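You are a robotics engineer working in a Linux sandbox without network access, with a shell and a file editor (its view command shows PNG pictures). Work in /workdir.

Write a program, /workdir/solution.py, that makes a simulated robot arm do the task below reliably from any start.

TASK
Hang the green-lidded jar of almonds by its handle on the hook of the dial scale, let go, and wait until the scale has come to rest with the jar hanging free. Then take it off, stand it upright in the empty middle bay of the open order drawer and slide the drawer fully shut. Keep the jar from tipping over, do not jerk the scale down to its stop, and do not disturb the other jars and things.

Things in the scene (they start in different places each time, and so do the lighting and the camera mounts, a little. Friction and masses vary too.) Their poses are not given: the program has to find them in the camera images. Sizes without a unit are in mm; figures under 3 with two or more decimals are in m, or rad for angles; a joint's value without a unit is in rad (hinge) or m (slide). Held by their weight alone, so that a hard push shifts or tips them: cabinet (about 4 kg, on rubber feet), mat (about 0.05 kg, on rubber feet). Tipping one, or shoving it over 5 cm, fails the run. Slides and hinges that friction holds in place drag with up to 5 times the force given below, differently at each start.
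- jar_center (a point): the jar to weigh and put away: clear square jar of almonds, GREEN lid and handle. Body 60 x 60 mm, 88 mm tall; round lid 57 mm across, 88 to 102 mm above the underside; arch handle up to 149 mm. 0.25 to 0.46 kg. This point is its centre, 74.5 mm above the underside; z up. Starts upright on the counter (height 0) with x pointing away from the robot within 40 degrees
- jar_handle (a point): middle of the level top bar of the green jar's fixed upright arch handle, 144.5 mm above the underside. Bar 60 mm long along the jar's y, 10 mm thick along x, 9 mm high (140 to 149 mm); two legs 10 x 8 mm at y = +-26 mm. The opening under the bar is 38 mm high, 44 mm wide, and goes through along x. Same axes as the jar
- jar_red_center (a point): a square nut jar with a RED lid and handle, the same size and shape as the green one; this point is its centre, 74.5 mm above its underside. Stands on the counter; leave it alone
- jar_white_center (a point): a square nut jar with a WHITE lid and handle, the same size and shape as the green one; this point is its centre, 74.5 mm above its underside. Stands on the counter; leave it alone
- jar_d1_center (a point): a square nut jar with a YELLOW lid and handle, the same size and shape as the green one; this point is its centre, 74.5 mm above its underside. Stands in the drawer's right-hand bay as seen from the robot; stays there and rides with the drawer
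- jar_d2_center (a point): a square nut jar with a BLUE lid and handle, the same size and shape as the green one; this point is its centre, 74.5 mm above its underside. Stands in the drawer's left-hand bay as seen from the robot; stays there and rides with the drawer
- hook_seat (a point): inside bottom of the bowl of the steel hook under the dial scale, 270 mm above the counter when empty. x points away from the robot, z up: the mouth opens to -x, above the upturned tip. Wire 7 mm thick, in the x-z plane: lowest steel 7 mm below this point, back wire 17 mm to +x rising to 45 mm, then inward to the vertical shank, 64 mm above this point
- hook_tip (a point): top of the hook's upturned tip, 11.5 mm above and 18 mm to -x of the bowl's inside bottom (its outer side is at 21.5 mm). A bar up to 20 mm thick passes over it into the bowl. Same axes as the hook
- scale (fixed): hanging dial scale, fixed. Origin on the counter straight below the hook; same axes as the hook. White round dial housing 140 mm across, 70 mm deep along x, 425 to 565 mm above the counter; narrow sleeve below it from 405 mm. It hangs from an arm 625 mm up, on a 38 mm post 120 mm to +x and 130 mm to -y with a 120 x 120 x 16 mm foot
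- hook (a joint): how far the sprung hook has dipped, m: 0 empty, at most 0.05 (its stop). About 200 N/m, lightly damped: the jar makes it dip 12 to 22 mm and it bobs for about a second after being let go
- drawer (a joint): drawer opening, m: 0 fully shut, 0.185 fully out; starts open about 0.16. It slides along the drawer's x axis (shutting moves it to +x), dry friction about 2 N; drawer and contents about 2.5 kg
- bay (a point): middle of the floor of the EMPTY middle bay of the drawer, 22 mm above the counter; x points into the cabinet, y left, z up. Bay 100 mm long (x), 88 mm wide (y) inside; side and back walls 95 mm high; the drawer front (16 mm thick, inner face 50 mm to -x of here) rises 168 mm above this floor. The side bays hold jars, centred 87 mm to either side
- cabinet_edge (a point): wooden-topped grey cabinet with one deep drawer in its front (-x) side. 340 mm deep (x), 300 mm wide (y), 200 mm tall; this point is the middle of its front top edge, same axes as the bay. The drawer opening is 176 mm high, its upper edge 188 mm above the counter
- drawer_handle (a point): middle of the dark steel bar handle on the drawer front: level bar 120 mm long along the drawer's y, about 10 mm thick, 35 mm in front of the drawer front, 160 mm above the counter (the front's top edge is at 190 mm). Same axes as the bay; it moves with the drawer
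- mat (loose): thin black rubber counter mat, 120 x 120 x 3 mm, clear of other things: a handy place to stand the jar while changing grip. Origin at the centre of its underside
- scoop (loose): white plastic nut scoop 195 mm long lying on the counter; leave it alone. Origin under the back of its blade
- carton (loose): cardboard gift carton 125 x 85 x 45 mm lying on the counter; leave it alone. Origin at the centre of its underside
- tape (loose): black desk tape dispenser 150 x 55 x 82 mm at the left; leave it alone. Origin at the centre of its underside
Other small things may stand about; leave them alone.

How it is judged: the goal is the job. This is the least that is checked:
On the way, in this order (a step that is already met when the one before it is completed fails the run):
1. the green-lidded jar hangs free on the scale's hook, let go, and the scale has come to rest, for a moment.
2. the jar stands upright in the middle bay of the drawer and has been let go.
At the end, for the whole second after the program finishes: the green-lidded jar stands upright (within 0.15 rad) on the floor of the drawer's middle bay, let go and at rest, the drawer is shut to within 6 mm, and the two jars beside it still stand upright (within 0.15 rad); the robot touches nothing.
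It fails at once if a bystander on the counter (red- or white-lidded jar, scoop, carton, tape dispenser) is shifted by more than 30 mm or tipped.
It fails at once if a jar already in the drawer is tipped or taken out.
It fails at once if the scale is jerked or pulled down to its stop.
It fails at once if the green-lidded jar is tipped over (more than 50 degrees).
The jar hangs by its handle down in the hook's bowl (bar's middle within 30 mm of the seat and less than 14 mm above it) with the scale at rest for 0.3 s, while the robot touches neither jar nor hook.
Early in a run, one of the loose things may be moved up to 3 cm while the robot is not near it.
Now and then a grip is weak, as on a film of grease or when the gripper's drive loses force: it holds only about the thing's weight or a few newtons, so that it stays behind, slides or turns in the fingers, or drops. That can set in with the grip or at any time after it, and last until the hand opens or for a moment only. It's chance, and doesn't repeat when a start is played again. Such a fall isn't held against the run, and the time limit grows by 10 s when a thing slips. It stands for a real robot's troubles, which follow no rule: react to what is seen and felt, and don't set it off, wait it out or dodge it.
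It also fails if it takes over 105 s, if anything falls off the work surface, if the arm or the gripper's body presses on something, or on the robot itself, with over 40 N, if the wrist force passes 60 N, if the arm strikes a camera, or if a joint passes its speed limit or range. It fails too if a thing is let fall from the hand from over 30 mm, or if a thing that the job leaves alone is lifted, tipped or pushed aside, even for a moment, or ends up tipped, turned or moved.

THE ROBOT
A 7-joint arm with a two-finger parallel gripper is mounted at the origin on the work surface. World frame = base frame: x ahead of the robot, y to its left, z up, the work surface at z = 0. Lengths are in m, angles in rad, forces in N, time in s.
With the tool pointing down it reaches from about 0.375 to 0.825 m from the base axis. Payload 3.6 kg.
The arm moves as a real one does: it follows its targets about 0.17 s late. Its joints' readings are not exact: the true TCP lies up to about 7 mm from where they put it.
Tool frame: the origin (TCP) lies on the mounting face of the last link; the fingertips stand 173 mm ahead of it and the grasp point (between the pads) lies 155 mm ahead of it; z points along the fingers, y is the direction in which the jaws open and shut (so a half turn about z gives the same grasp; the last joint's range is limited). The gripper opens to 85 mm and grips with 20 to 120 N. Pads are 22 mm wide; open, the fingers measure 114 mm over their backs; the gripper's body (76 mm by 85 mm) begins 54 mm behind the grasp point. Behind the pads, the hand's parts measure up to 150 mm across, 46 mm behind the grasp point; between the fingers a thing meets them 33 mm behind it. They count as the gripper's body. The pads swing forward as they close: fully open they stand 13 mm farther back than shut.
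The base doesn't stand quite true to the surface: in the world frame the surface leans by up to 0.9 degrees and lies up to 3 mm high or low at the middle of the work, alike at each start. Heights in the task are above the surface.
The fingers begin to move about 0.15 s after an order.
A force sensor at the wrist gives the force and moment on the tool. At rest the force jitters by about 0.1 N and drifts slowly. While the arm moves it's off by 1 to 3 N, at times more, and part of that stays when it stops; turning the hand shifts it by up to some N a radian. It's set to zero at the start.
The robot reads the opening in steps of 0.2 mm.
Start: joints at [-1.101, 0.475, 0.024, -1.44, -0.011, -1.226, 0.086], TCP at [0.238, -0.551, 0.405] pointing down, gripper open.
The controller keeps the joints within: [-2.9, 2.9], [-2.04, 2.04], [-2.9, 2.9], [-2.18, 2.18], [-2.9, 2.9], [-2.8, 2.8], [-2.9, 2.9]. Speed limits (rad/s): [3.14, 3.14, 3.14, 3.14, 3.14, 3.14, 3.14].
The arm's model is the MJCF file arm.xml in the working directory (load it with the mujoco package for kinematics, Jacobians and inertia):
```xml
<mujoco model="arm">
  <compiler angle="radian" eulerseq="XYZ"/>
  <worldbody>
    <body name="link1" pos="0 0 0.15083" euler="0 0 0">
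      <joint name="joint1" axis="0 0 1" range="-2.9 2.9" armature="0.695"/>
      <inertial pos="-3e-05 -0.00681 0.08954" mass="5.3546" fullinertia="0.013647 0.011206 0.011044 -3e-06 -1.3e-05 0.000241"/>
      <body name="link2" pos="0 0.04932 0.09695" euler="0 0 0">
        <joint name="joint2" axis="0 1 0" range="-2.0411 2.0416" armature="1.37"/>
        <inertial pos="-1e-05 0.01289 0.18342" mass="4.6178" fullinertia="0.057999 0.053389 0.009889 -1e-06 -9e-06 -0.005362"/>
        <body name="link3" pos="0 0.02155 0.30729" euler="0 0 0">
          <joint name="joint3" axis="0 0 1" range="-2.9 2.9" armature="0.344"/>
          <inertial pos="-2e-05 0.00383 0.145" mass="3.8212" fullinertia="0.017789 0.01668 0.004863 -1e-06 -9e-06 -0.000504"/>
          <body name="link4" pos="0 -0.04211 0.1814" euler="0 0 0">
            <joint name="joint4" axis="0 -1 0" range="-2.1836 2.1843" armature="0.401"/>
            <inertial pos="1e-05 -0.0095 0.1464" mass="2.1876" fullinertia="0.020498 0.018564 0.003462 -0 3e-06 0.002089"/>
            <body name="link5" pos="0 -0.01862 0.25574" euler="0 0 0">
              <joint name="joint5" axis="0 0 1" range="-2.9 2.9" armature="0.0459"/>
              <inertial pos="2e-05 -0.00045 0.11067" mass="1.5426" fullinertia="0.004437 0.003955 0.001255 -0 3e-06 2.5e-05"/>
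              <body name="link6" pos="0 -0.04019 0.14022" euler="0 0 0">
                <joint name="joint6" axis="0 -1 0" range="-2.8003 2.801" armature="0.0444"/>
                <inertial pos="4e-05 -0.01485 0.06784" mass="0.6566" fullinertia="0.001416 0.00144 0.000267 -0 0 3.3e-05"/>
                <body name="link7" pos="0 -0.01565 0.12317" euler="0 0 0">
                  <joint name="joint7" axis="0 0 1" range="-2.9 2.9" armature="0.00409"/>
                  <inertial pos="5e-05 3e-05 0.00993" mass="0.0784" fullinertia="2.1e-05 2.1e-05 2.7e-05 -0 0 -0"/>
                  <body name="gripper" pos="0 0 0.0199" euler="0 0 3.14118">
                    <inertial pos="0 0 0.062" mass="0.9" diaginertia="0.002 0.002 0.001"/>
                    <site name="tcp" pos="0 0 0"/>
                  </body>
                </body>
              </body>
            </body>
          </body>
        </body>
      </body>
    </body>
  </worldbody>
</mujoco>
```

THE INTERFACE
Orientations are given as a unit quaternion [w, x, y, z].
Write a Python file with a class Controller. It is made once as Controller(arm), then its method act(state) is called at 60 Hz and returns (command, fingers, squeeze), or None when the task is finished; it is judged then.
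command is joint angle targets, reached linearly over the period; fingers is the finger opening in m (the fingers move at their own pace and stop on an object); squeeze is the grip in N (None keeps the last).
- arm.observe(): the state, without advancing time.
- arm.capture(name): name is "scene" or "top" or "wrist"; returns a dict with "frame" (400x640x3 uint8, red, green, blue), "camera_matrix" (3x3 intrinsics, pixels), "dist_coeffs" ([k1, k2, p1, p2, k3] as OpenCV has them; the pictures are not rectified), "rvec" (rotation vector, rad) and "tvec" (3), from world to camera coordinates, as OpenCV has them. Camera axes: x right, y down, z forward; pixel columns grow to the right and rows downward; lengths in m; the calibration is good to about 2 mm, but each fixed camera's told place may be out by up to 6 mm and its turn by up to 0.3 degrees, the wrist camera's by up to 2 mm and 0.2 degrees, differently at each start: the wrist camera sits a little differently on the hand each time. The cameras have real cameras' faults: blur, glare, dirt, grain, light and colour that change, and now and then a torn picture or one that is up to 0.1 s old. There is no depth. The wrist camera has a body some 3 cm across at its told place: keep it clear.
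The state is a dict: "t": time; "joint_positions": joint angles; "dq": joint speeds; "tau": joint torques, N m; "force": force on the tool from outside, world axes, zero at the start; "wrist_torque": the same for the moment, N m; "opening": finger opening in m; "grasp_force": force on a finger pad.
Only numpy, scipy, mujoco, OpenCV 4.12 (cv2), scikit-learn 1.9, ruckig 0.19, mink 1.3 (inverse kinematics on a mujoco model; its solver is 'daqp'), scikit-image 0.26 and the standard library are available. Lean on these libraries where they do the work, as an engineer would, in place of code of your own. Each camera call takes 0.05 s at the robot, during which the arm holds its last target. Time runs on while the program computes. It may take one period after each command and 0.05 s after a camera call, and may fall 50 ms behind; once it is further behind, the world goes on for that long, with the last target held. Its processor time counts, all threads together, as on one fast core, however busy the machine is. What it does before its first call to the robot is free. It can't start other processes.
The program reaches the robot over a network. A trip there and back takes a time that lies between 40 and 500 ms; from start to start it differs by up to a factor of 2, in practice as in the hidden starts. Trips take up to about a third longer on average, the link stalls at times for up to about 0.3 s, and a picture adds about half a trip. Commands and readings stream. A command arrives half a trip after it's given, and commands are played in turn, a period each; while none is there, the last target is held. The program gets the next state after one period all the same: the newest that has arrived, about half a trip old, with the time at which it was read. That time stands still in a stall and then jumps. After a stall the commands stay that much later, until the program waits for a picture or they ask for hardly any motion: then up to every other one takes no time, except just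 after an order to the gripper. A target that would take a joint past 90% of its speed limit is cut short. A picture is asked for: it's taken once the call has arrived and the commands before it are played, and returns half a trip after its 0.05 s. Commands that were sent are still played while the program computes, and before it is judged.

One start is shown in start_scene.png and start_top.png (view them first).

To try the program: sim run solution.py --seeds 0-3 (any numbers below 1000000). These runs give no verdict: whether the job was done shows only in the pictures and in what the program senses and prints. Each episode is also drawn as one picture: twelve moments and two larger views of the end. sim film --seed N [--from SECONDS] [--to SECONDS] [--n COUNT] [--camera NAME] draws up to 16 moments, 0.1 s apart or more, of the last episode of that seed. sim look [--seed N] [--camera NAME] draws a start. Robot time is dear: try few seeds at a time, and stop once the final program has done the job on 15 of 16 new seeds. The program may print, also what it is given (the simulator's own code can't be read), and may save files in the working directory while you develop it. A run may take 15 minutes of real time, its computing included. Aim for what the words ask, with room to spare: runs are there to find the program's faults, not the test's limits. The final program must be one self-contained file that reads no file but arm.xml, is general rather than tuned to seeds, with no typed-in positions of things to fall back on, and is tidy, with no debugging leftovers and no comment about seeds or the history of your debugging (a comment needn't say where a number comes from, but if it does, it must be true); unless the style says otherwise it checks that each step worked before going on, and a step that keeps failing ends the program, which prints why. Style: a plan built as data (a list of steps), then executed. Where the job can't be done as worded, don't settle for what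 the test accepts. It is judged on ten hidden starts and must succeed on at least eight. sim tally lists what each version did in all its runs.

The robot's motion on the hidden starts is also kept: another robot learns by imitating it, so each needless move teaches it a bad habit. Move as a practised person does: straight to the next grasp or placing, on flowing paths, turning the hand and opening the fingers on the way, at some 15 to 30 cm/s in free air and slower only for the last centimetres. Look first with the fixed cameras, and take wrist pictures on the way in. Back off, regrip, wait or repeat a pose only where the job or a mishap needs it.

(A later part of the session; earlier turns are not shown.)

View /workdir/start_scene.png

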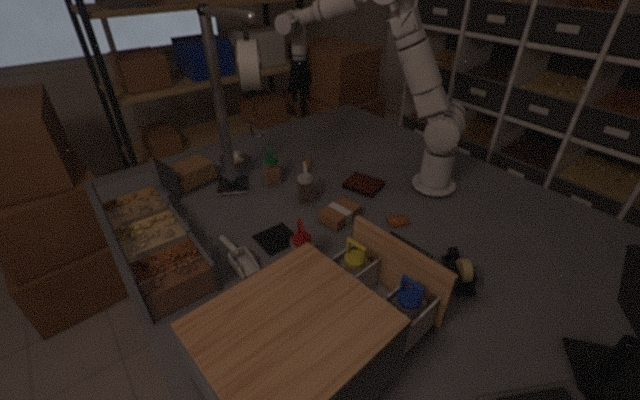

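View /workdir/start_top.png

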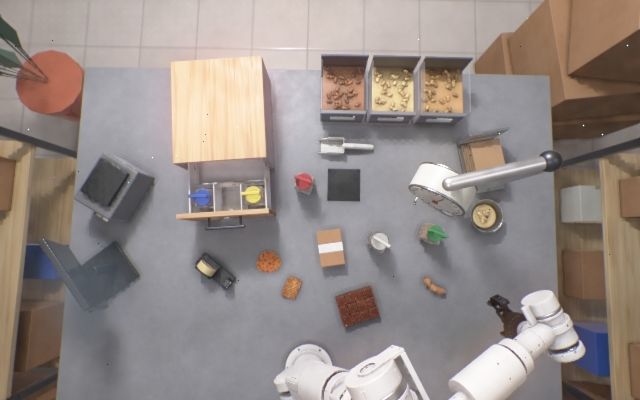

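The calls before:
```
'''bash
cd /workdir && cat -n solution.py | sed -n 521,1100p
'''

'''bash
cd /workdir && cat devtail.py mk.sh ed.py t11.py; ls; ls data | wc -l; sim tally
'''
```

```text
   521	
   522	    def arrange(self, held, **obstacles):
   523	        """Place the obstacles, and the jar in the hand's frame (None with an empty hand)."""
   524	        for name, T in obstacles.items():
   525	            index = self.model.body(name).mocapid[0]
   526	            self.data.mocap_pos[index], self.data.mocap_quat[index] = T[:3, 3], quaternion(T)
   527	        jar = self.model.body("held")
   528	        self.model.geom_contype[jar.geomadr] = 0 if held is None else 2
   529	        if held is not None:
   530	            jar.pos, jar.quat = held[:3, 3] + GRASP_AHEAD * EZ, quaternion(held)
   531	
   532	    def hand(self, q):
   533	        self.configuration.update(q)
   534	        return self.configuration.get_transform_frame_to_world("grasp", "site").as_matrix()
   535	
   536	    def solve(self, T, q, iterations=2):
   537	        self.configuration.update(q)
   538	        self.reach_task.set_target(mink.SE3.from_matrix(T))
   539	        for _ in range(iterations):
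   540	            step = mink.solve_ik(self.configuration, [self.reach_task, self.elbow_task], 1.0, "daqp",
   541	                                 damping=2e-4, limits=self.limits)
   542	            self.configuration.integrate_inplace(step, 1.0)
   543	        return self.configuration.q
   544	
   545	    def clearances(self, coords, q):
   546	        """The room around the robot at each of the hand coords in turn: at most ROOM, negative if out of reach."""
   547	        for T in to_poses(coords):
   548	            self.data.qpos = q = self.solve(T, q)
   549	            mujoco.mj_kinematics(self.model, self.data)
   550	            mujoco.mj_collision(self.model, self.data)
   551	            reached = np.linalg.norm(self.reach_task.compute_error(self.configuration)[:3]) < 0.004
   552	            yield self.data.contact.dist.min(initial=ROOM) if reached else -ROOM
   553	
   554	    def route(self, q, start, goal, leave, arrive):
   555	        """The shortest roomy curve between two hand poses that leaves and arrives along the given vectors."""
   556	        start, goal = to_coords(start), to_coords(goal)
   557	        controls = np.linspace(start[:3] + leave, goal[:3] - arrive, 4)
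   558	        inward = -controls * (1, 1, 0) / np.hypot(controls[:, :1], controls[:, 1:2])
   559	        candidates = []
   560	        for pull, rise in itertools.product((0, 0.03, 0.06, 0.09, 0.13, 0.17, 0.22), (0, 0.04, 0.09)):
   561	            bent = controls + np.c_[[0.5, 1, 1, 0.5]] * pull * inward + np.c_[[0, 1, 1, 0]] * rise * EZ
   562	            knots = [0, 0, 0, 0, 1 / 3, 2 / 3, 1, 1, 1, 1]
   563	            curve = BSpline(knots, np.vstack([start[:3], bent, goal[:3]]), 3)(np.linspace(0, 1, 61))
   564	            travelled = np.r_[0, np.cumsum(np.linalg.norm(np.diff(curve, axis=0), axis=1))]
   565	            turning = start[3:] + np.outer(travelled / max(travelled[-1], 1e-9), goal[3:] - start[3:])
   566	            candidates.append((travelled[-1], np.c_[curve, turning]))
   567	        q = self.solve(to_poses(start[None])[0], q, 6)
   568	        best, best_cost = None, np.inf
   569	        for cost, curve in sorted(candidates, key=lambda candidate: candidate[0]):
   570	            for room in self.clearances(curve[3::3], q):
   571	                cost += 150 * (ROOM - room) ** 2 if room > 0.003 else np.inf
   572	                if cost >= best_cost:
   573	                    break
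   574	            else:
   575	                best, best_cost = curve, cost
   576	        require(best is not None, "there is no clear way for the arm")
   577	        return best
   578	
   579	
   580	# ---------------------------------------------------------------- the robot's basic actions
   581	
   582	class Robot:
   583	    """Actions are generators that yield one command per period."""
   584	
   585	    def __init__(self, arm):
   586	        self.arm = arm
   587	        self.kinematics = Kinematics()
   588	        self.states = deque(maxlen=6)
   589	        self.q = self.coords = None  # as last commanded
   590	        self.home = None
   591	        self.fingers = 0.085
   592	        self.held = None  # the jar's pose in the hand's frame
   593	
   594	    def sense(self, state):
   595	        self.states.append(state)
   596	        if self.q is None:
   597	            self.q = np.array(state["joint_positions"])
   598	            self.home = self.kinematics.hand(self.q)
   599	            self.coords = to_coords(self.home)
   600	
   601	    @property
   602	    def hand(self):
   603	        return to_poses(self.coords[None])[0]
   604	
   605	    @property
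   606	    def felt_hand(self):
   607	        return self.kinematics.hand(self.states[-1]["joint_positions"])
   608	
   609	    @property
   610	    def force(self):
   611	        return np.mean([state["force"] for state in self.states], axis=0)
   612	
   613	    @property
   614	    def opening(self):
   615	        return self.states[-1]["opening"]
   616	
   617	    def command(self, coords=None):
   618	        if coords is not None:
   619	            self.coords, self.q = coords, self.kinematics.solve(to_poses(coords[None])[0], self.q)
   620	        return self.q, self.fingers, SQUEEZE
   621	
   622	    def wait(self, seconds):
   623	        for _ in range(round(seconds * RATE)):
   624	            yield self.command()
   625	
   626	    def settle(self):
   627	        """Wait for the lagging arm to arrive."""
   628	        for _ in range(RATE):
   629	            if distance(self.felt_hand, self.hand) < 0.003 and np.abs(self.states[-1]["dq"]).max() < 0.1:
   630	                return
   631	            yield self.command()
   632	
   633	    def move(self, *legs, bump=BUMP):
   634	        """Follow the legs; stop if the jar is lost, and back off from a bump."""
   635	        path, before = timed(self.coords, legs), self.force
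   636	        for tick, coords in enumerate(path):
   637	            yield self.command(coords)
   638	            if self.held is not None and self.opening < EMPTY:
   639	                step = coords - path[max(0, tick - 1)]
   640	                for share in np.linspace(1, 0, 12):
   641	                    yield self.command(self.coords + share * step)
   642	                raise Lost("the jar slipped out of the fingers")
   643	            if np.linalg.norm(self.force - before) > bump:
   644	                for earlier in path[max(0, tick - 36):tick][::-2]:
   645	                    yield self.command(earlier)
   646	                raise Failure("the hand bumped into something")
   647	
   648	    def creep(self, direction, reach, resistance):
   649	        """Creep along the direction until that is resisted with the given force. Returns whether it was."""
   650	        for coords in timed(self.coords, [(pose(reach * direction) @ self.hand, CREEP)]):
   651	            yield self.command(coords)
   652	            if -self.force @ direction > resistance:
   653	                return True
   654	        yield from self.wait(0.3)
   655	        return -self.force @ direction > resistance
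   656	
   657	    def set_fingers(self, opening):
   658	        """Open or close the fingers, and wait until they have arrived or hold something."""
   659	        self.fingers = opening
   660	        for _ in range(2 * RATE):
   661	            yield self.command()
   662	            gripping = opening == SHUT and all(state["grasp_force"] > 0.25 * SQUEEZE for state in self.states)
   663	            if gripping or abs(self.opening - opening) < 0.002:
   664	                return
   665	
   666	    def look(self, camera):
   667	        yield from self.settle()
   668	        return Picture(self.arm.capture(camera))
   669	
   670	    def inspect(self, reading, camera="wrist"):
   671	        """Take a picture and make a reading of it; a picture that makes no sense is taken once more."""
   672	        try:
   673	            return reading((yield from self.look(camera)))
   674	        except Unseen:
   675	            return reading((yield from self.look(camera)))
   676	
   677	
   678	# ---------------------------------------------------------------- the job
   679	
   680	class Place(Enum):
   681	    """Where the jar is."""
   682	    UNKNOWN, STANDING, LYING, HELD, HELD_CROOKED, ON_HOOK, IN_BAY = range(7)
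   683	
   684	
   685	def raised(jar, height, twist, grip=GRIP):
   686	    """The gripping hand's pose with the jar raised, and twisted over the first 8 cm on the way."""
   687	    return jar @ pose(height * EZ, twist * min(1, height / 0.08) * EZ) @ grip
   688	
   689	
   690	class Job(Robot):
   691	    def __init__(self, arm):
   692	        super().__init__(arm)
   693	        self.jar = self.scale = self.cabinet = self.drawer = None  # the jar as last seen out of the hand
   694	        self.stand = None  # where the jar first stood: a free spot to put it down for a new grip
   695	        self.place, self.weighed = Place.STANDING, False
   696	        self.way_out = [], np.zeros(3)  # legs that lead clear of the present place, and the direction to go on in
   697	        self.empty_force = self.dip = None
   698	
   699	    # ---- paths
   700	
   701	    def travel(self, goal, arrive=(0, 0, 0), then=(), bump=BUMP):
   702	        """Leave the present place and flow on, around the obstacles, to the goal."""
   703	        legs, leave = self.way_out
   704	        self.kinematics.arrange(self.held, scale=self.scale, hook=self.scale, cabinet=self.cabinet, drawer=self.drawer)
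   705	        curve = self.kinematics.route(self.q, legs[-1][0] if legs else self.hand, goal, leave, np.array(arrive))
   706	        self.way_out = [], np.zeros(3)
   707	        yield from self.move(*legs, (curve, FAST), *then, bump=bump)
   708	
   709	    def room_along(self, *hands):
   710	        """The empty hand's least clearance, the hook's bowl aside, on straight lines through the poses."""
   711	        self.kinematics.arrange(None, scale=self.scale, hook=pose(-EZ), cabinet=self.cabinet, drawer=self.drawer)
   712	        stops = [to_coords(hand) for hand in hands]
   713	        lead_in = np.linspace(self.coords, stops[0], 12)
   714	        path = np.vstack([lead_in] + [np.linspace(a, b, 4) for a, b in itertools.pairwise(stops)])
   715	        return min(list(self.kinematics.clearances(path, self.q))[len(lead_in):])
   716	
   717	    def way_up(self, jars):
   718	        """Of the ways to stand over the jar, and to twist while lifting it, the roomiest with the least turning."""
   719	        def merit(choice):
   720	            jar, twist = choice
   721	            room = self.room_along(raised(jar, 0.16, twist), raised(jar, 0.08, twist), jar @ GRIP)
   722	            return room - 0.01 * abs(twist) - 0.003 * abs(to_coords(jar @ GRIP)[3] - self.coords[3])
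   723	
   724	        towards_base = [(jar, twist * np.sign(jar[:2, 0] @ jar[:2, 3])) for jar in jars for twist in (0, 0.35, 0.7)]
   725	        return max(towards_base, key=merit)
   726	
   727	    def holding_at(self, frame, part, levelling):
   728	        """The hand's pose that holds the jar square to the frame with its part at the origin.
   729	
   730	        The hand leans further over by up to the levelling angle to make up for a jar that has turned in it."""
   731	        turned = relative(frame, self.hand @ self.held)[0, 0] < 0
   732	        askew = self.grip_error()[1]
   733	        askew -= np.clip(askew, -0.02, levelling)
   734	        return frame @ pose(rotvec=turned * np.pi * EZ) @ pose(rotvec=askew * EX) @ pose(-part) @ np.linalg.inv(self.held)
   735	
   736	    def at_hook(self, x, z):
   737	        """The hand's pose with the bar at x and z from the seat. On the post's side the wrist is swung away from it."""
   738	        on_post_side = relative(self.scale, self.hand @ self.held)[0, 0] < 0
   739	        spare = (-0.003 if on_post_side else 0.001) * (z > 0)  # between the fingertips and the passing hook
   740	        return self.holding_at(self.scale @ pose(SEAT + (x, spare, z), -0.18 * on_post_side * EZ), BAR, 0.3)
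   741	
   742	    # ---- looking at the jar and gripping it
   743	
   744	    def free_jar(self, wrist, guess, sway=0.002):
   745	        return fit_free_jar(wrist, self.opening, guess, sway)
   746	
   747	    def held_jar(self, wrist):
   748	        require(self.opening > EMPTY, "the jar slipped out of the fingers", Lost)
   749	        self.held = relative(wrist.hand, fit_held_jar(wrist, wrist.hand @ self.held))
   750	
   751	    def grip_error(self):
   752	        """How far the gripped corner has slid from its proper place, and how far the jar has turned about it."""
   753	        error = GRIP @ self.held
   754	        return np.linalg.norm(apply(error, GRIP[:3, 3]) - GRIP[:3, 3]), np.arctan2(error[2, 1], error[2, 2])
   755	
   756	    def require_grip(self, most_turned):
   757	        slid, turned = self.grip_error()
   758	        require(slid < 0.016 and abs(turned) < most_turned, "the jar has slipped in the fingers", Crooked)
   759	
   760	    def hangs(self, jar):
   761	        offset = apply(relative(self.scale, jar), BAR) - SEAT
   762	        return np.hypot(*offset[:2]) < 0.02 and -0.032 < offset[2] < -0.005
   763	
   764	    def pinch(self):
   765	        self.empty_force = self.force
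   766	        yield from self.set_fingers(SHUT)
   767	        off = relative(self.jar @ GRIP, self.hand)
   768	        require(0.006 < self.opening < 0.014, "the fingers did not close on the handle", Lost)
   769	        roll = Rotation.from_matrix(off[:3, :3]).as_rotvec()[1]
   770	        self.held = np.linalg.inv(GRIP @ pose(off[:3, 3] * (1, 0, 1), roll * EY))  # the pads square and centre the handle
   771	        self.place = Place.HELD
   772	
   773	    def touch_down(self, reach, opening):
   774	        """Lower the jar until something carries it, and let go."""
   775	        require((yield from self.creep(-EZ, reach, self.force[2] + 2.2)), "the jar did not meet the surface under it")
   776	        self.jar, self.held = self.felt_hand @ self.held, None
   777	        yield from self.set_fingers(opening)
   778	
   779	    # ---- the steps
   780	
   781	    def survey(self):
   782	        def layout(top):
   783	            return find_jar(top), find_scale(top), *find_cabinet(top)
   784	
   785	        self.jar, self.scale, self.cabinet, self.drawer = yield from self.inspect(layout, "top")
   786	
   787	    def pick_up(self):
   788	        self.jar, twist = self.way_up([self.jar, self.jar @ HALF_TURN])
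   789	        self.fingers = WIDE
   790	        yield from self.travel(raised(self.jar, 0.055, twist), arrive=-0.03 * EZ)
   791	        self.jar = yield from self.inspect(lambda wrist: self.free_jar(wrist, self.jar))
   792	        legs = (raised(self.jar, 0.035, twist), NEAR), (self.jar @ GRIP, 0.08)
   793	        for _ in range(3):  # look once more before closing: the jar may have been moved meanwhile
   794	            yield from self.move(*legs)
   795	            self.way_out = [(raised(self.jar, 0.055, twist), NEAR)], 0.03 * EZ
   796	            self.jar = yield from self.inspect(lambda wrist: self.free_jar(wrist, self.jar))
   797	            if distance(self.jar @ GRIP, self.hand) < 0.004:
   798	                break
   799	            legs = [(self.jar @ GRIP, SLOW)]
   800	        else:
   801	            raise Failure("the jar does not keep still")
   802	        if self.stand is None:
   803	            self.stand = self.jar
   804	        yield from self.pinch()
   805	        jar = self.hand @ np.linalg.inv(GRIP)
   806	        lift = [(raised(jar, height, twist), speed) for height, speed in [(0.01, SLOW), (0.08, 0.2), (0.135, 0.2)]]
   807	        self.way_out = lift, 0.045 * EZ
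   808	
   809	    def hang(self):
   810	        def hook_and_jar(wrist):
   811	            self.held_jar(wrist)
   812	            return fit_hook(wrist, self.scale)
   813	
   814	        turned_before = self.grip_error()[1]
   815	        yield from self.travel(self.at_hook(-0.085, 0.035), arrive=0.02 * self.scale[:3, 0])
   816	        scale = yield from self.inspect(hook_and_jar)
   817	        top_camera_error = pose((scale - self.scale)[:3, 3])
   818	        self.scale, self.cabinet, self.drawer = scale, top_camera_error @ self.cabinet, top_camera_error @ self.drawer
   819	        self.require_grip(0.3)
   820	        require(self.grip_error()[1] - turned_before < 0.17, "the jar has turned in the fingers")
   821	        carrying = self.force
   822	        weight = np.clip((self.empty_force - carrying)[2], 3.0, 4.1)
   823	        self.dip = weight / SPRING
   824	        before, over, seated = self.at_hook(-0.05, THREAD_HEIGHT), self.at_hook(0, THREAD_HEIGHT), self.at_hook(0, -self.dip)
   825	        require(self.room_along(before, over, seated) > 0.003, "the hand has no room at the hook", Crooked)
   826	        self.way_out = [(before, SLOW)], 0.02 * EZ
   827	        yield from self.move((before, NEAR), (over, 0.08), (seated, SLOW))
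   828	        self.way_out = [(over, SLOW), (before, SLOW)], 0.02 * EZ
   829	        yield from self.settle()
   830	        yield from self.wait(0.1)
   831	        require((self.force - carrying)[2] > 0.35 * weight, "the hook did not take the jar's weight")
   832	        self.place = Place.ON_HOOK
   833	
   834	    def weigh(self):
   835	        if self.held is not None:
   836	            self.jar, self.held = self.hand @ self.held, None
   837	            for self.fingers in np.linspace(0.009, 0.012, 45):  # slackening slowly, the pads brake any swing
   838	                yield self.command()
   839	        yield from self.set_fingers(AJAR)
   840	        self.way_out = [(self.hand @ pose(-0.06 * EZ), NEAR)], -0.06 * self.scale[:3, 0]
   841	        seen = deque(maxlen=3)
   842	        for pause in (0.2, 0, 0.15) * 4:
   843	            yield from self.wait(pause)
   844	            seen.append((yield from self.inspect(lambda wrist: self.free_jar(wrist, self.jar, 0.1))))
   845	            require(self.hangs(seen[-1]), "the jar does not hang in the hook's bowl", Lost)
   846	            heights = [apply(jar, BAR)[2] for jar in seen]
   847	            if len(seen) == seen.maxlen and np.ptp(heights) < 0.0012:
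   848	                self.jar, self.weighed = mean_pose(seen), True
   849	                return
   850	        raise Failure("the scale does not come to rest")
   851	
   852	    def take_off(self):
   853	        bar = apply(self.jar, BAR)
   854	        self.dip = self.scale[2, 3] + SEAT[2] - bar[2]
   855	        self.fingers = 0.04
   856	        yield from self.move((pose(bar, yaw_of(self.jar) * EZ) @ pose(-BAR) @ GRIP, SLOW))
   857	        yield from self.settle()
   858	        yield from self.pinch()
   859	        self.place = Place.ON_HOOK
   860	        yield from self.move((self.at_hook(0, THREAD_HEIGHT), 0.08))
   861	        try:
   862	            yield from self.inspect(self.held_jar)
   863	            self.require_grip(0.12)
   864	        except (Crooked, Unseen) as problem:
   865	            yield from self.move((self.at_hook(0, -self.dip), SLOW))
   866	            yield from self.settle()
   867	            raise Failure(problem) from None
   868	        self.place = Place.HELD
   869	        self.way_out = [(self.at_hook(0, THREAD_HEIGHT), SLOW), (self.at_hook(-0.055, THREAD_HEIGHT), 0.1)], \
   870	            0.04 * (EZ - self.scale[:3, 0])
   871	
   872	    def stow(self):
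   873	        def bay_and_jar(wrist):
   874	            self.held_jar(wrist)
   875	            return fit_drawer(wrist, self.drawer, self.cabinet)
   876	
   877	        def in_bay(height):  # a little to the back, which leaves the knuckles room behind the drawer's front
   878	            return self.holding_at(self.drawer @ pose((0.007, 0, height + BODY[2])), BODY, 0.06)
   879	
   880	        yield from self.travel(in_bay(0.22))
   881	        self.drawer, self.cabinet = yield from self.inspect(bay_and_jar)
   882	        self.require_grip(0.15)
   883	        self.way_out = [(in_bay(0.22), NEAR)], np.zeros(3)
   884	        lowest_corner = 0.03 * max(0, self.grip_error()[1] - 0.06)
   885	        yield from self.move((in_bay(0.19), NEAR), (in_bay(BAY_WALL + 0.015), 0.18), (in_bay(BAY_WALL - 0.008), 0.05),
   886	                             (in_bay(BAY_FLOOR + 0.02), 0.15), (in_bay(BAY_FLOOR + lowest_corner + 0.002), SLOW))
   887	        yield from self.touch_down(0.014, NARROW)
   888	        self.place = Place.IN_BAY
   889	        self.way_out = [(pose(0.07 * EZ) @ self.hand, NEAR)], 0.03 * EZ
   890	
   891	    def shut_drawer(self):
   892	        turned = relative(self.drawer, self.hand)[1, 0] < 0
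   893	        attitude = pose(rotvec=-0.12 * EY) @ pose(rotvec=turned * np.pi * EZ) @ leaning(0.15)
   894	        stroke = relative(self.drawer, self.cabinet)[0, 3] + BAY_WHEN_SHUT
   895	        inward = self.drawer[:3, 0]
   896	
   897	        def pushing(travelled):  # with the back of a fingertip on the middle of the handle
   898	            return self.drawer @ pose(DRAWER_HANDLE + (travelled - 0.019, 0, -0.005)) @ attitude
   899	
   900	        push = (pushing(0.008), SLOW), (pushing(stroke - 0.025), 0.15), (pushing(stroke - 0.006), SLOW)
   901	        for tick, command in enumerate(self.travel(pushing(-0.025), arrive=-0.04 * EZ, then=push, bump=25)):
   902	            if tick == RATE:  # clear of the jar by now
   903	                self.fingers = SHUT
   904	            yield command
   905	        stopped = yield from self.creep(inward, 0.022, min(-self.force @ inward, 11) + 6)
   906	        self.gap = (pushing(stroke) - self.felt_hand)[:3, 3] @ inward
   907	        yield from self.move((pushing(stroke - 0.03), NEAR), (pose(0.04 * EZ) @ pushing(stroke - 0.06), NEAR), bump=np.inf)
   908	        require(stopped and self.gap < 0.006, "the drawer did not shut")
   909	
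   910	    # ---- steps after a mishap
   911	
   912	    def set_down(self):
   913	        spot, twist = self.way_up([self.stand, self.stand @ HALF_TURN])
   914	        askew = max(0, self.grip_error()[1] - 0.15)
   915	        grip = pose(rotvec=askew * EX) @ np.linalg.inv(self.held)
   916	        descent = [(raised(spot, height, twist, grip), speed)
   917	                   for height, speed in [(0.08, 0.2), (0.03, NEAR), (0.006 + 0.03 * askew, SLOW)]]
   918	        yield from self.travel(raised(spot, 0.135, twist, grip), arrive=-0.045 * EZ, then=descent)
   919	        yield from self.touch_down(0.025, WIDE)
   920	        self.jar, self.place = spot, Place.STANDING
   921	        self.way_out = [], 0.03 * EZ
   922	
   923	    def search(self):
   924	        self.held = None
   925	        in_drawer = distance(self.hand, self.drawer @ pose(BAR)) < 0.09
   926	        yield from self.set_fingers(NARROW if in_drawer else AJAR)
   927	        yield from self.wait(0.5)
   928	        under_scale = distance(self.hand, self.scale @ pose(SEAT)) < 0.09
   929	        if under_scale:
   930	            hanging = self.scale @ pose(SEAT - 0.017 * EZ, (relative(self.scale, self.hand)[1, 0] < 0) * np.pi * EZ) @ pose(-BAR)
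   931	            with suppress(Unseen):
   932	                self.jar = self.free_jar((yield from self.look("wrist")), hanging, 0.1)
   933	                if self.hangs(self.jar):
   934	                    self.place = Place.ON_HOOK
   935	                    return
   936	            self.way_out = [(self.hand @ pose(-0.04 * EZ), NEAR)], -0.08 * self.scale[:3, 0]
   937	        else:
   938	            self.way_out = [(pose(max(0, 0.23 - self.coords[2]) * EZ) @ self.hand, NEAR)], 0.02 * EZ
   939	        lid = None
   940	        for camera in ("wrist", "top", "scene"):
   941	            with suppress(Unseen):
   942	                lid = find_green((yield from self.look(camera)))
   943	                break
   944	        if lid is None:
   945	            yield from self.travel(self.home)
   946	            lid = yield from self.inspect(find_green, "top")
   947	        self.fingers = WIDE
   948	        views = [pose(lid * (1, 1, 0) + height * EZ, heading * EZ) @ leaning(tilt) @ pose(-0.03 * EX) for height in (0.2, 0.24)
   949	                 for heading in self.coords[3] - np.pi / 2 + np.arange(8) * np.pi / 4 for tilt in (0.1, 0.4)]
   950	        yield from self.travel(max(views, key=lambda view: self.room_along(view, view) - 0.004 * self.turning(view)))
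   951	        self.jar = yield from self.inspect(lambda wrist: fit_fallen_jar(wrist, self.opening, self.stand[2, 3]))
   952	        in_drawer = relative(self.drawer, self.jar)[:3, 3]
   953	        if abs(in_drawer[0]) < 0.05 and abs(in_drawer[1]) < 0.044:
   954	            require(tilt_of(self.jar) < 0.1, "the jar has fallen askew into the drawer")
   955	            self.place = Place.IN_BAY
   956	        else:
   957	            self.place = Place.STANDING if tilt_of(self.jar) < 0.5 else Place.LYING
   958	
   959	    def turning(self, hand):
   960	        return np.abs(to_coords(hand) - self.coords)[3:].sum()
   961	
   962	    def stand_up(self):
   963	        raise Failure("todo")
   964	
   965	
   966	class Step(NamedTuple):
   967	    name: str
   968	    action: Callable
   969	
   970	
   971	SURVEY = Step("survey the counter", Job.survey)
   972	PICK_UP = Step("pick up the jar", Job.pick_up)
   973	HANG = Step("hang the jar on the hook", Job.hang)
   974	WEIGH = Step("let go and wait for the scale to rest", Job.weigh)
   975	TAKE_OFF = Step("take the jar off the hook", Job.take_off)
   976	STOW = Step("stand the jar in the bay", Job.stow)
   977	SHUT_DRAWER = Step("shut the drawer", Job.shut_drawer)
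   978	SEARCH = Step("find the jar again", Job.search)
   979	SET_DOWN = Step("put the jar down for a new grip", Job.set_down)
   980	STAND_UP = Step("stand the fallen jar up", Job.stand_up)
   981	
   982	PLAN = [SURVEY, PICK_UP, HANG, WEIGH, TAKE_OFF, STOW, SHUT_DRAWER]
   983	STEPS_TO_HOLD = {Place.STANDING: [PICK_UP], Place.LYING: [STAND_UP, PICK_UP], Place.HELD: [],
   984	                 Place.HELD_CROOKED: [SET_DOWN, PICK_UP], Place.ON_HOOK: [WEIGH, TAKE_OFF]}
   985	
   986	
   987	def replan(job):
   988	    """The steps that remain, from where the jar is now."""
   989	    if job.jar is None:
   990	        return list(PLAN)
   991	    if job.place is Place.UNKNOWN:
   992	        return [SEARCH]
   993	    if job.place is Place.IN_BAY:
   994	        return [SHUT_DRAWER]
   995	    weighing = [] if job.weighed or job.place is Place.ON_HOOK else [HANG, WEIGH, TAKE_OFF]
   996	    return STEPS_TO_HOLD[job.place] + weighing + [STOW, SHUT_DRAWER]
   997	
   998	
   999	class Controller:
  1000	    def __init__(self, arm):
  1001	        self.job = Job(arm)
  1002	        self.commands = self.execute(list(PLAN))
  1003	
  1004	    def act(self, state):
  1005	        self.job.sense(state)
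  1006	        return next(self.commands, None)
  1007	
  1008	    def execute(self, steps):
  1009	        job, failures = self.job, Counter()
  1010	        while steps:
  1011	            step = steps.pop(0)
  1012	            try:
  1013	                yield from step.action(job)
  1014	                if step is SEARCH:
  1015	                    steps = replan(job)
  1016	            except Failure as problem:
  1017	                print(f"Could not {step.name}: {problem}.")
  1018	                failures[step] += 1
  1019	                if failures[step] == MAX_TRIES:
  1020	                    print(f"Giving up after {MAX_TRIES} tries.")
  1021	                    return
  1022	                if isinstance(problem, Lost) or (isinstance(problem, Unseen) and step in (PICK_UP, WEIGH)):
  1023	                    job.place = Place.UNKNOWN
  1024	                elif isinstance(problem, Crooked) or (isinstance(problem, Unseen) and failures[step] > 1 and job.place is Place.HELD):
  1025	                    job.place = Place.HELD_CROOKED
  1026	                steps = replan(job)
  1027	        print("The jar has been weighed and put away, and the drawer is shut.")
```

```text

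# ======== development logging ========
import pickle, time, os
np.set_printoptions(precision=1, suppress=True, linewidth=200)
_L={'pics':[],'log':[],'ev':[]}
def _t(): return _L['log'][-1][0]['t'] if _L['log'] else 0
def _say(*a): print('%5.1f'%_t(),*a)
_look=Robot.look
def look(self,camera):
    p=yield from _look(self,camera)
    _L['pics'].append(dict(cam=camera,frame=p.rgb.astype(np.uint8),camera_matrix=p.K,dist_coeffs=p.distortion,rvec=cv2.Rodrigues(p.from_world[:3,:3])[0].ravel(),tvec=p.from_world[:3,3],st=self.states[-1],step=_L.get('step'),job={k:getattr(self,k,None) for k in('jar','held','scale','cabinet','drawer')}))
    return p
Robot.look=look
def _e(T): return Rotation.from_matrix(T[:3,:3]).as_euler('xyz',degrees=True)
_m=Picture.match
def match(self,model,*a,**k):
    r=_m(self,model,*a,**k);_L['score']=r[1]
    if model is DRAWER_EDGES:_L['ds']=r[1]
    return r
Picture.match=match
_fj=Job.free_jar
def free_jar(self,*a,**k):
    T=_fj(self,*a,**k);E=GRIP@relative(a[0].hand,T);_say('   free',apply(E,BAR)*1e3-BAR*1e3,_e(E),*(['seat',(apply(relative(self.scale,T),BAR)-SEAT)*1e3] if T[2,3]>.06 else []));return T
Job.free_jar=free_jar
_hj=Job.held_jar
def held_jar(self,*a,**k):
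    _hj(self,*a,**k);E=GRIP@self.held;_say('   held',apply(E,BAR)*1e3-BAR*1e3,_e(E),'%.2f'%_L['score'],'open %.1f'%(self.opening*1e3),'F',self.force)
Job.held_jar=held_jar
_fh=fit_hook
def fit_hook(w,s):
    T=_fh(w,s);_say('   hook',relative(s,T)[:3,3]*1e3,'%.2f'%_L['score']);return T
_fd=fit_drawer
def fit_drawer(w,d,c):
    D,C=_fd(w,d,c);_say('   drawer',relative(d,D)[:3,3]*1e3,_e(relative(d,D)),'%.2f'%_L['ds'],'open',relative(D,C)[:3,3]*1e3);return D,C
_cr=Robot.creep
def creep(self,d,*a):
    h=self.hand;f=self.force;r=yield from _cr(self,d,*a);_say('   creep',r,'%.1f'%((self.hand-h)[:3,3]@d*1e3),f,self.force);return r
Robot.creep=creep
def _wrap(name):
    f=getattr(Job,name)
    def g(self,*a):
        _L['step']=name;_L['ev'].append((_t(),name));_say(name,'F',self.force);return (yield from f(self,*a))
    return g
_new={v:v._replace(action=_wrap(v.action.__name__)) for v in list(globals().values()) if isinstance(v,Step)}
for _k,_v in list(globals().items()):
    if isinstance(_v,Step) and _v in _new:globals()[_k]=_new[_v]
for _l in [PLAN,*STEPS_TO_HOLD.values()]:_l[:]=[_new[x] for x in _l]
_ff=fit_fallen_jar
def fit_fallen_jar(*a):
    T=_ff(*a);_say('   fallen',T[:3,3]*1e3,'axis',T[:3,2]*10,'bar',T[:3,1]*10);return T
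_act=Controller.act
def act(self,st):
    try:c=_act(self,st)
    except Exception:
        import traceback;traceback.print_exc();c=None
    if c is None:
        f='data/r_%d.pkl'%(time.time()*1000%1e9);pickle.dump(_L,open(f,'wb'));_say('end',f,'gap',getattr(self.job,'gap',None),'dips',[round(b[0]['t'],1) for a,b in zip(_L['log'],_L['log'][1:]) if a[0]['grasp_force']>=70>b[0]['grasp_force'] and b[1][1]==0])
    else:_L['log'].append((st,c,self.job.coords))
    return c
Controller.act=act
cat solution.py devtail.py $1 > dev.py
def edit(pairs,f='solution.py'):
    s=open(f).read()
    for p in pairs:
        if len(p)==2:
            assert s.count(p[0])==1,(s.count(p[0]),p[0]);s=s.replace(*p)
        else:
            assert s.count(p[0])==1,(s.count(p[0]),p[0]);a=s.index(p[0]);b=s.index(p[1],a);s=s[:a]+p[2]+s[b:]
    open(f,'w').write(s)
from solution import *
import solution,pickle,time
np.set_printoptions(precision=1,suppress=True,linewidth=250)
F='216677515 216677155 216676711 216677405 216697285 216698882 216698758 216699481'.split()
src=open('solution.py').read()
for sat,blurs in((.6,(1.2,.8)),(.25,(1.2,.8)),(.12,(1.2,.8))):
    g={};exec(src.replace('np.abs(strength) + 0.6','np.abs(strength) + %g'%sat),g);print(sat)
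    for f in F:
        pics=pickle.load(open(f'data/r_{f}.pkl','rb'))['pics'][1:];S=pics[0]['job']['scale']@pose(-.006*EZ);o=[]
        for i in(0,1,2,4,5):
            P=g['Picture'](pics[i]);t=time.process_time()
            eye=apply(np.linalg.inv(S),P.eye);n=np.cross(HOOK_WIRE[:,1]-HOOK_WIRE[:,0],HOOK_WIRE.mean(1)-eye);n=.0035*(n/np.linalg.norm(n,axis=1,keepdims=True))[:,None];m=np.vstack([HOOK_WIRE+n,HOOK_WIRE-n])
            ray=SEAT+.02*EZ-eye;V=pose(rotvec=Rotation.align_vectors([ray,EZ],[EY,EZ],[np.inf,1])[0].as_rotvec())
            T,s=P.match(apply(np.linalg.inv(V),m),S@V,(.018,.016,.012,0,0,0),(.001,.004,.001,0,0,0),blurs);T=T@np.linalg.inv(V)
            o.append('%-18s %.2f'%(relative(S,T)[:3,3]*1e3,s))
        print(*o,sep=' | ')
print(time.process_time()-t)
arm.xml
data
dev.py
devtail.py
ed.py
grab.py
hooktail.py
mc.py
mk.sh
old
pics
plot.py
solution.py
start_scene.png
start_top.png
t1.py
t10.py
t11.py
t2.py
t3.py
t4.py
t5.py
t6.py
t7.py
t8.py
t9.py
43
version 1, grab.py: 2 runs, on seeds 0-1; peak wrist force 1 N, highest fall 0 mm, largest shift of a thing to be left alone 0 mm
version 2, grab.py: 14 runs, on seeds 2-15; peak wrist force 1 N, highest fall 0 mm, largest shift of a thing to be left alone 0 mm
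version 3, explore.py: 2 runs, on seeds 1-2; peak wrist force 59 N, highest fall 0 mm, largest shift of a thing to be left alone 0 mm
version 4, explore.py: 2 runs, on seeds 1-2; peak wrist force 43 N, highest fall 0 mm, largest shift of a thing to be left alone 0 mm
version 5, dev.py: 3 runs, on seeds 0-2; peak wrist force 5 N, highest fall 0 mm, largest shift of a thing to be left alone 0 mm
version 6, dev.py: 3 runs, on seeds 0-2; peak wrist force 21 N, highest fall 0 mm, largest shift of a thing to be left alone 0 mm
version 7, dev.py: 4 runs, on seeds 0-3; peak wrist force 36 N, highest fall 1 mm, largest shift of a thing to be left alone 0 mm
version 8, dev.py: 8 runs, on seeds 4-11; peak wrist force 61 N, highest fall 0 mm, largest shift of a thing to be left alone 0 mm
version 9, dev.py: 8 runs, on seeds 4,10,12-14,16-18; peak wrist force 2 N, highest fall 0 mm, largest shift of a thing to be left alone 0 mm
The program as it stands hasn't run.
```

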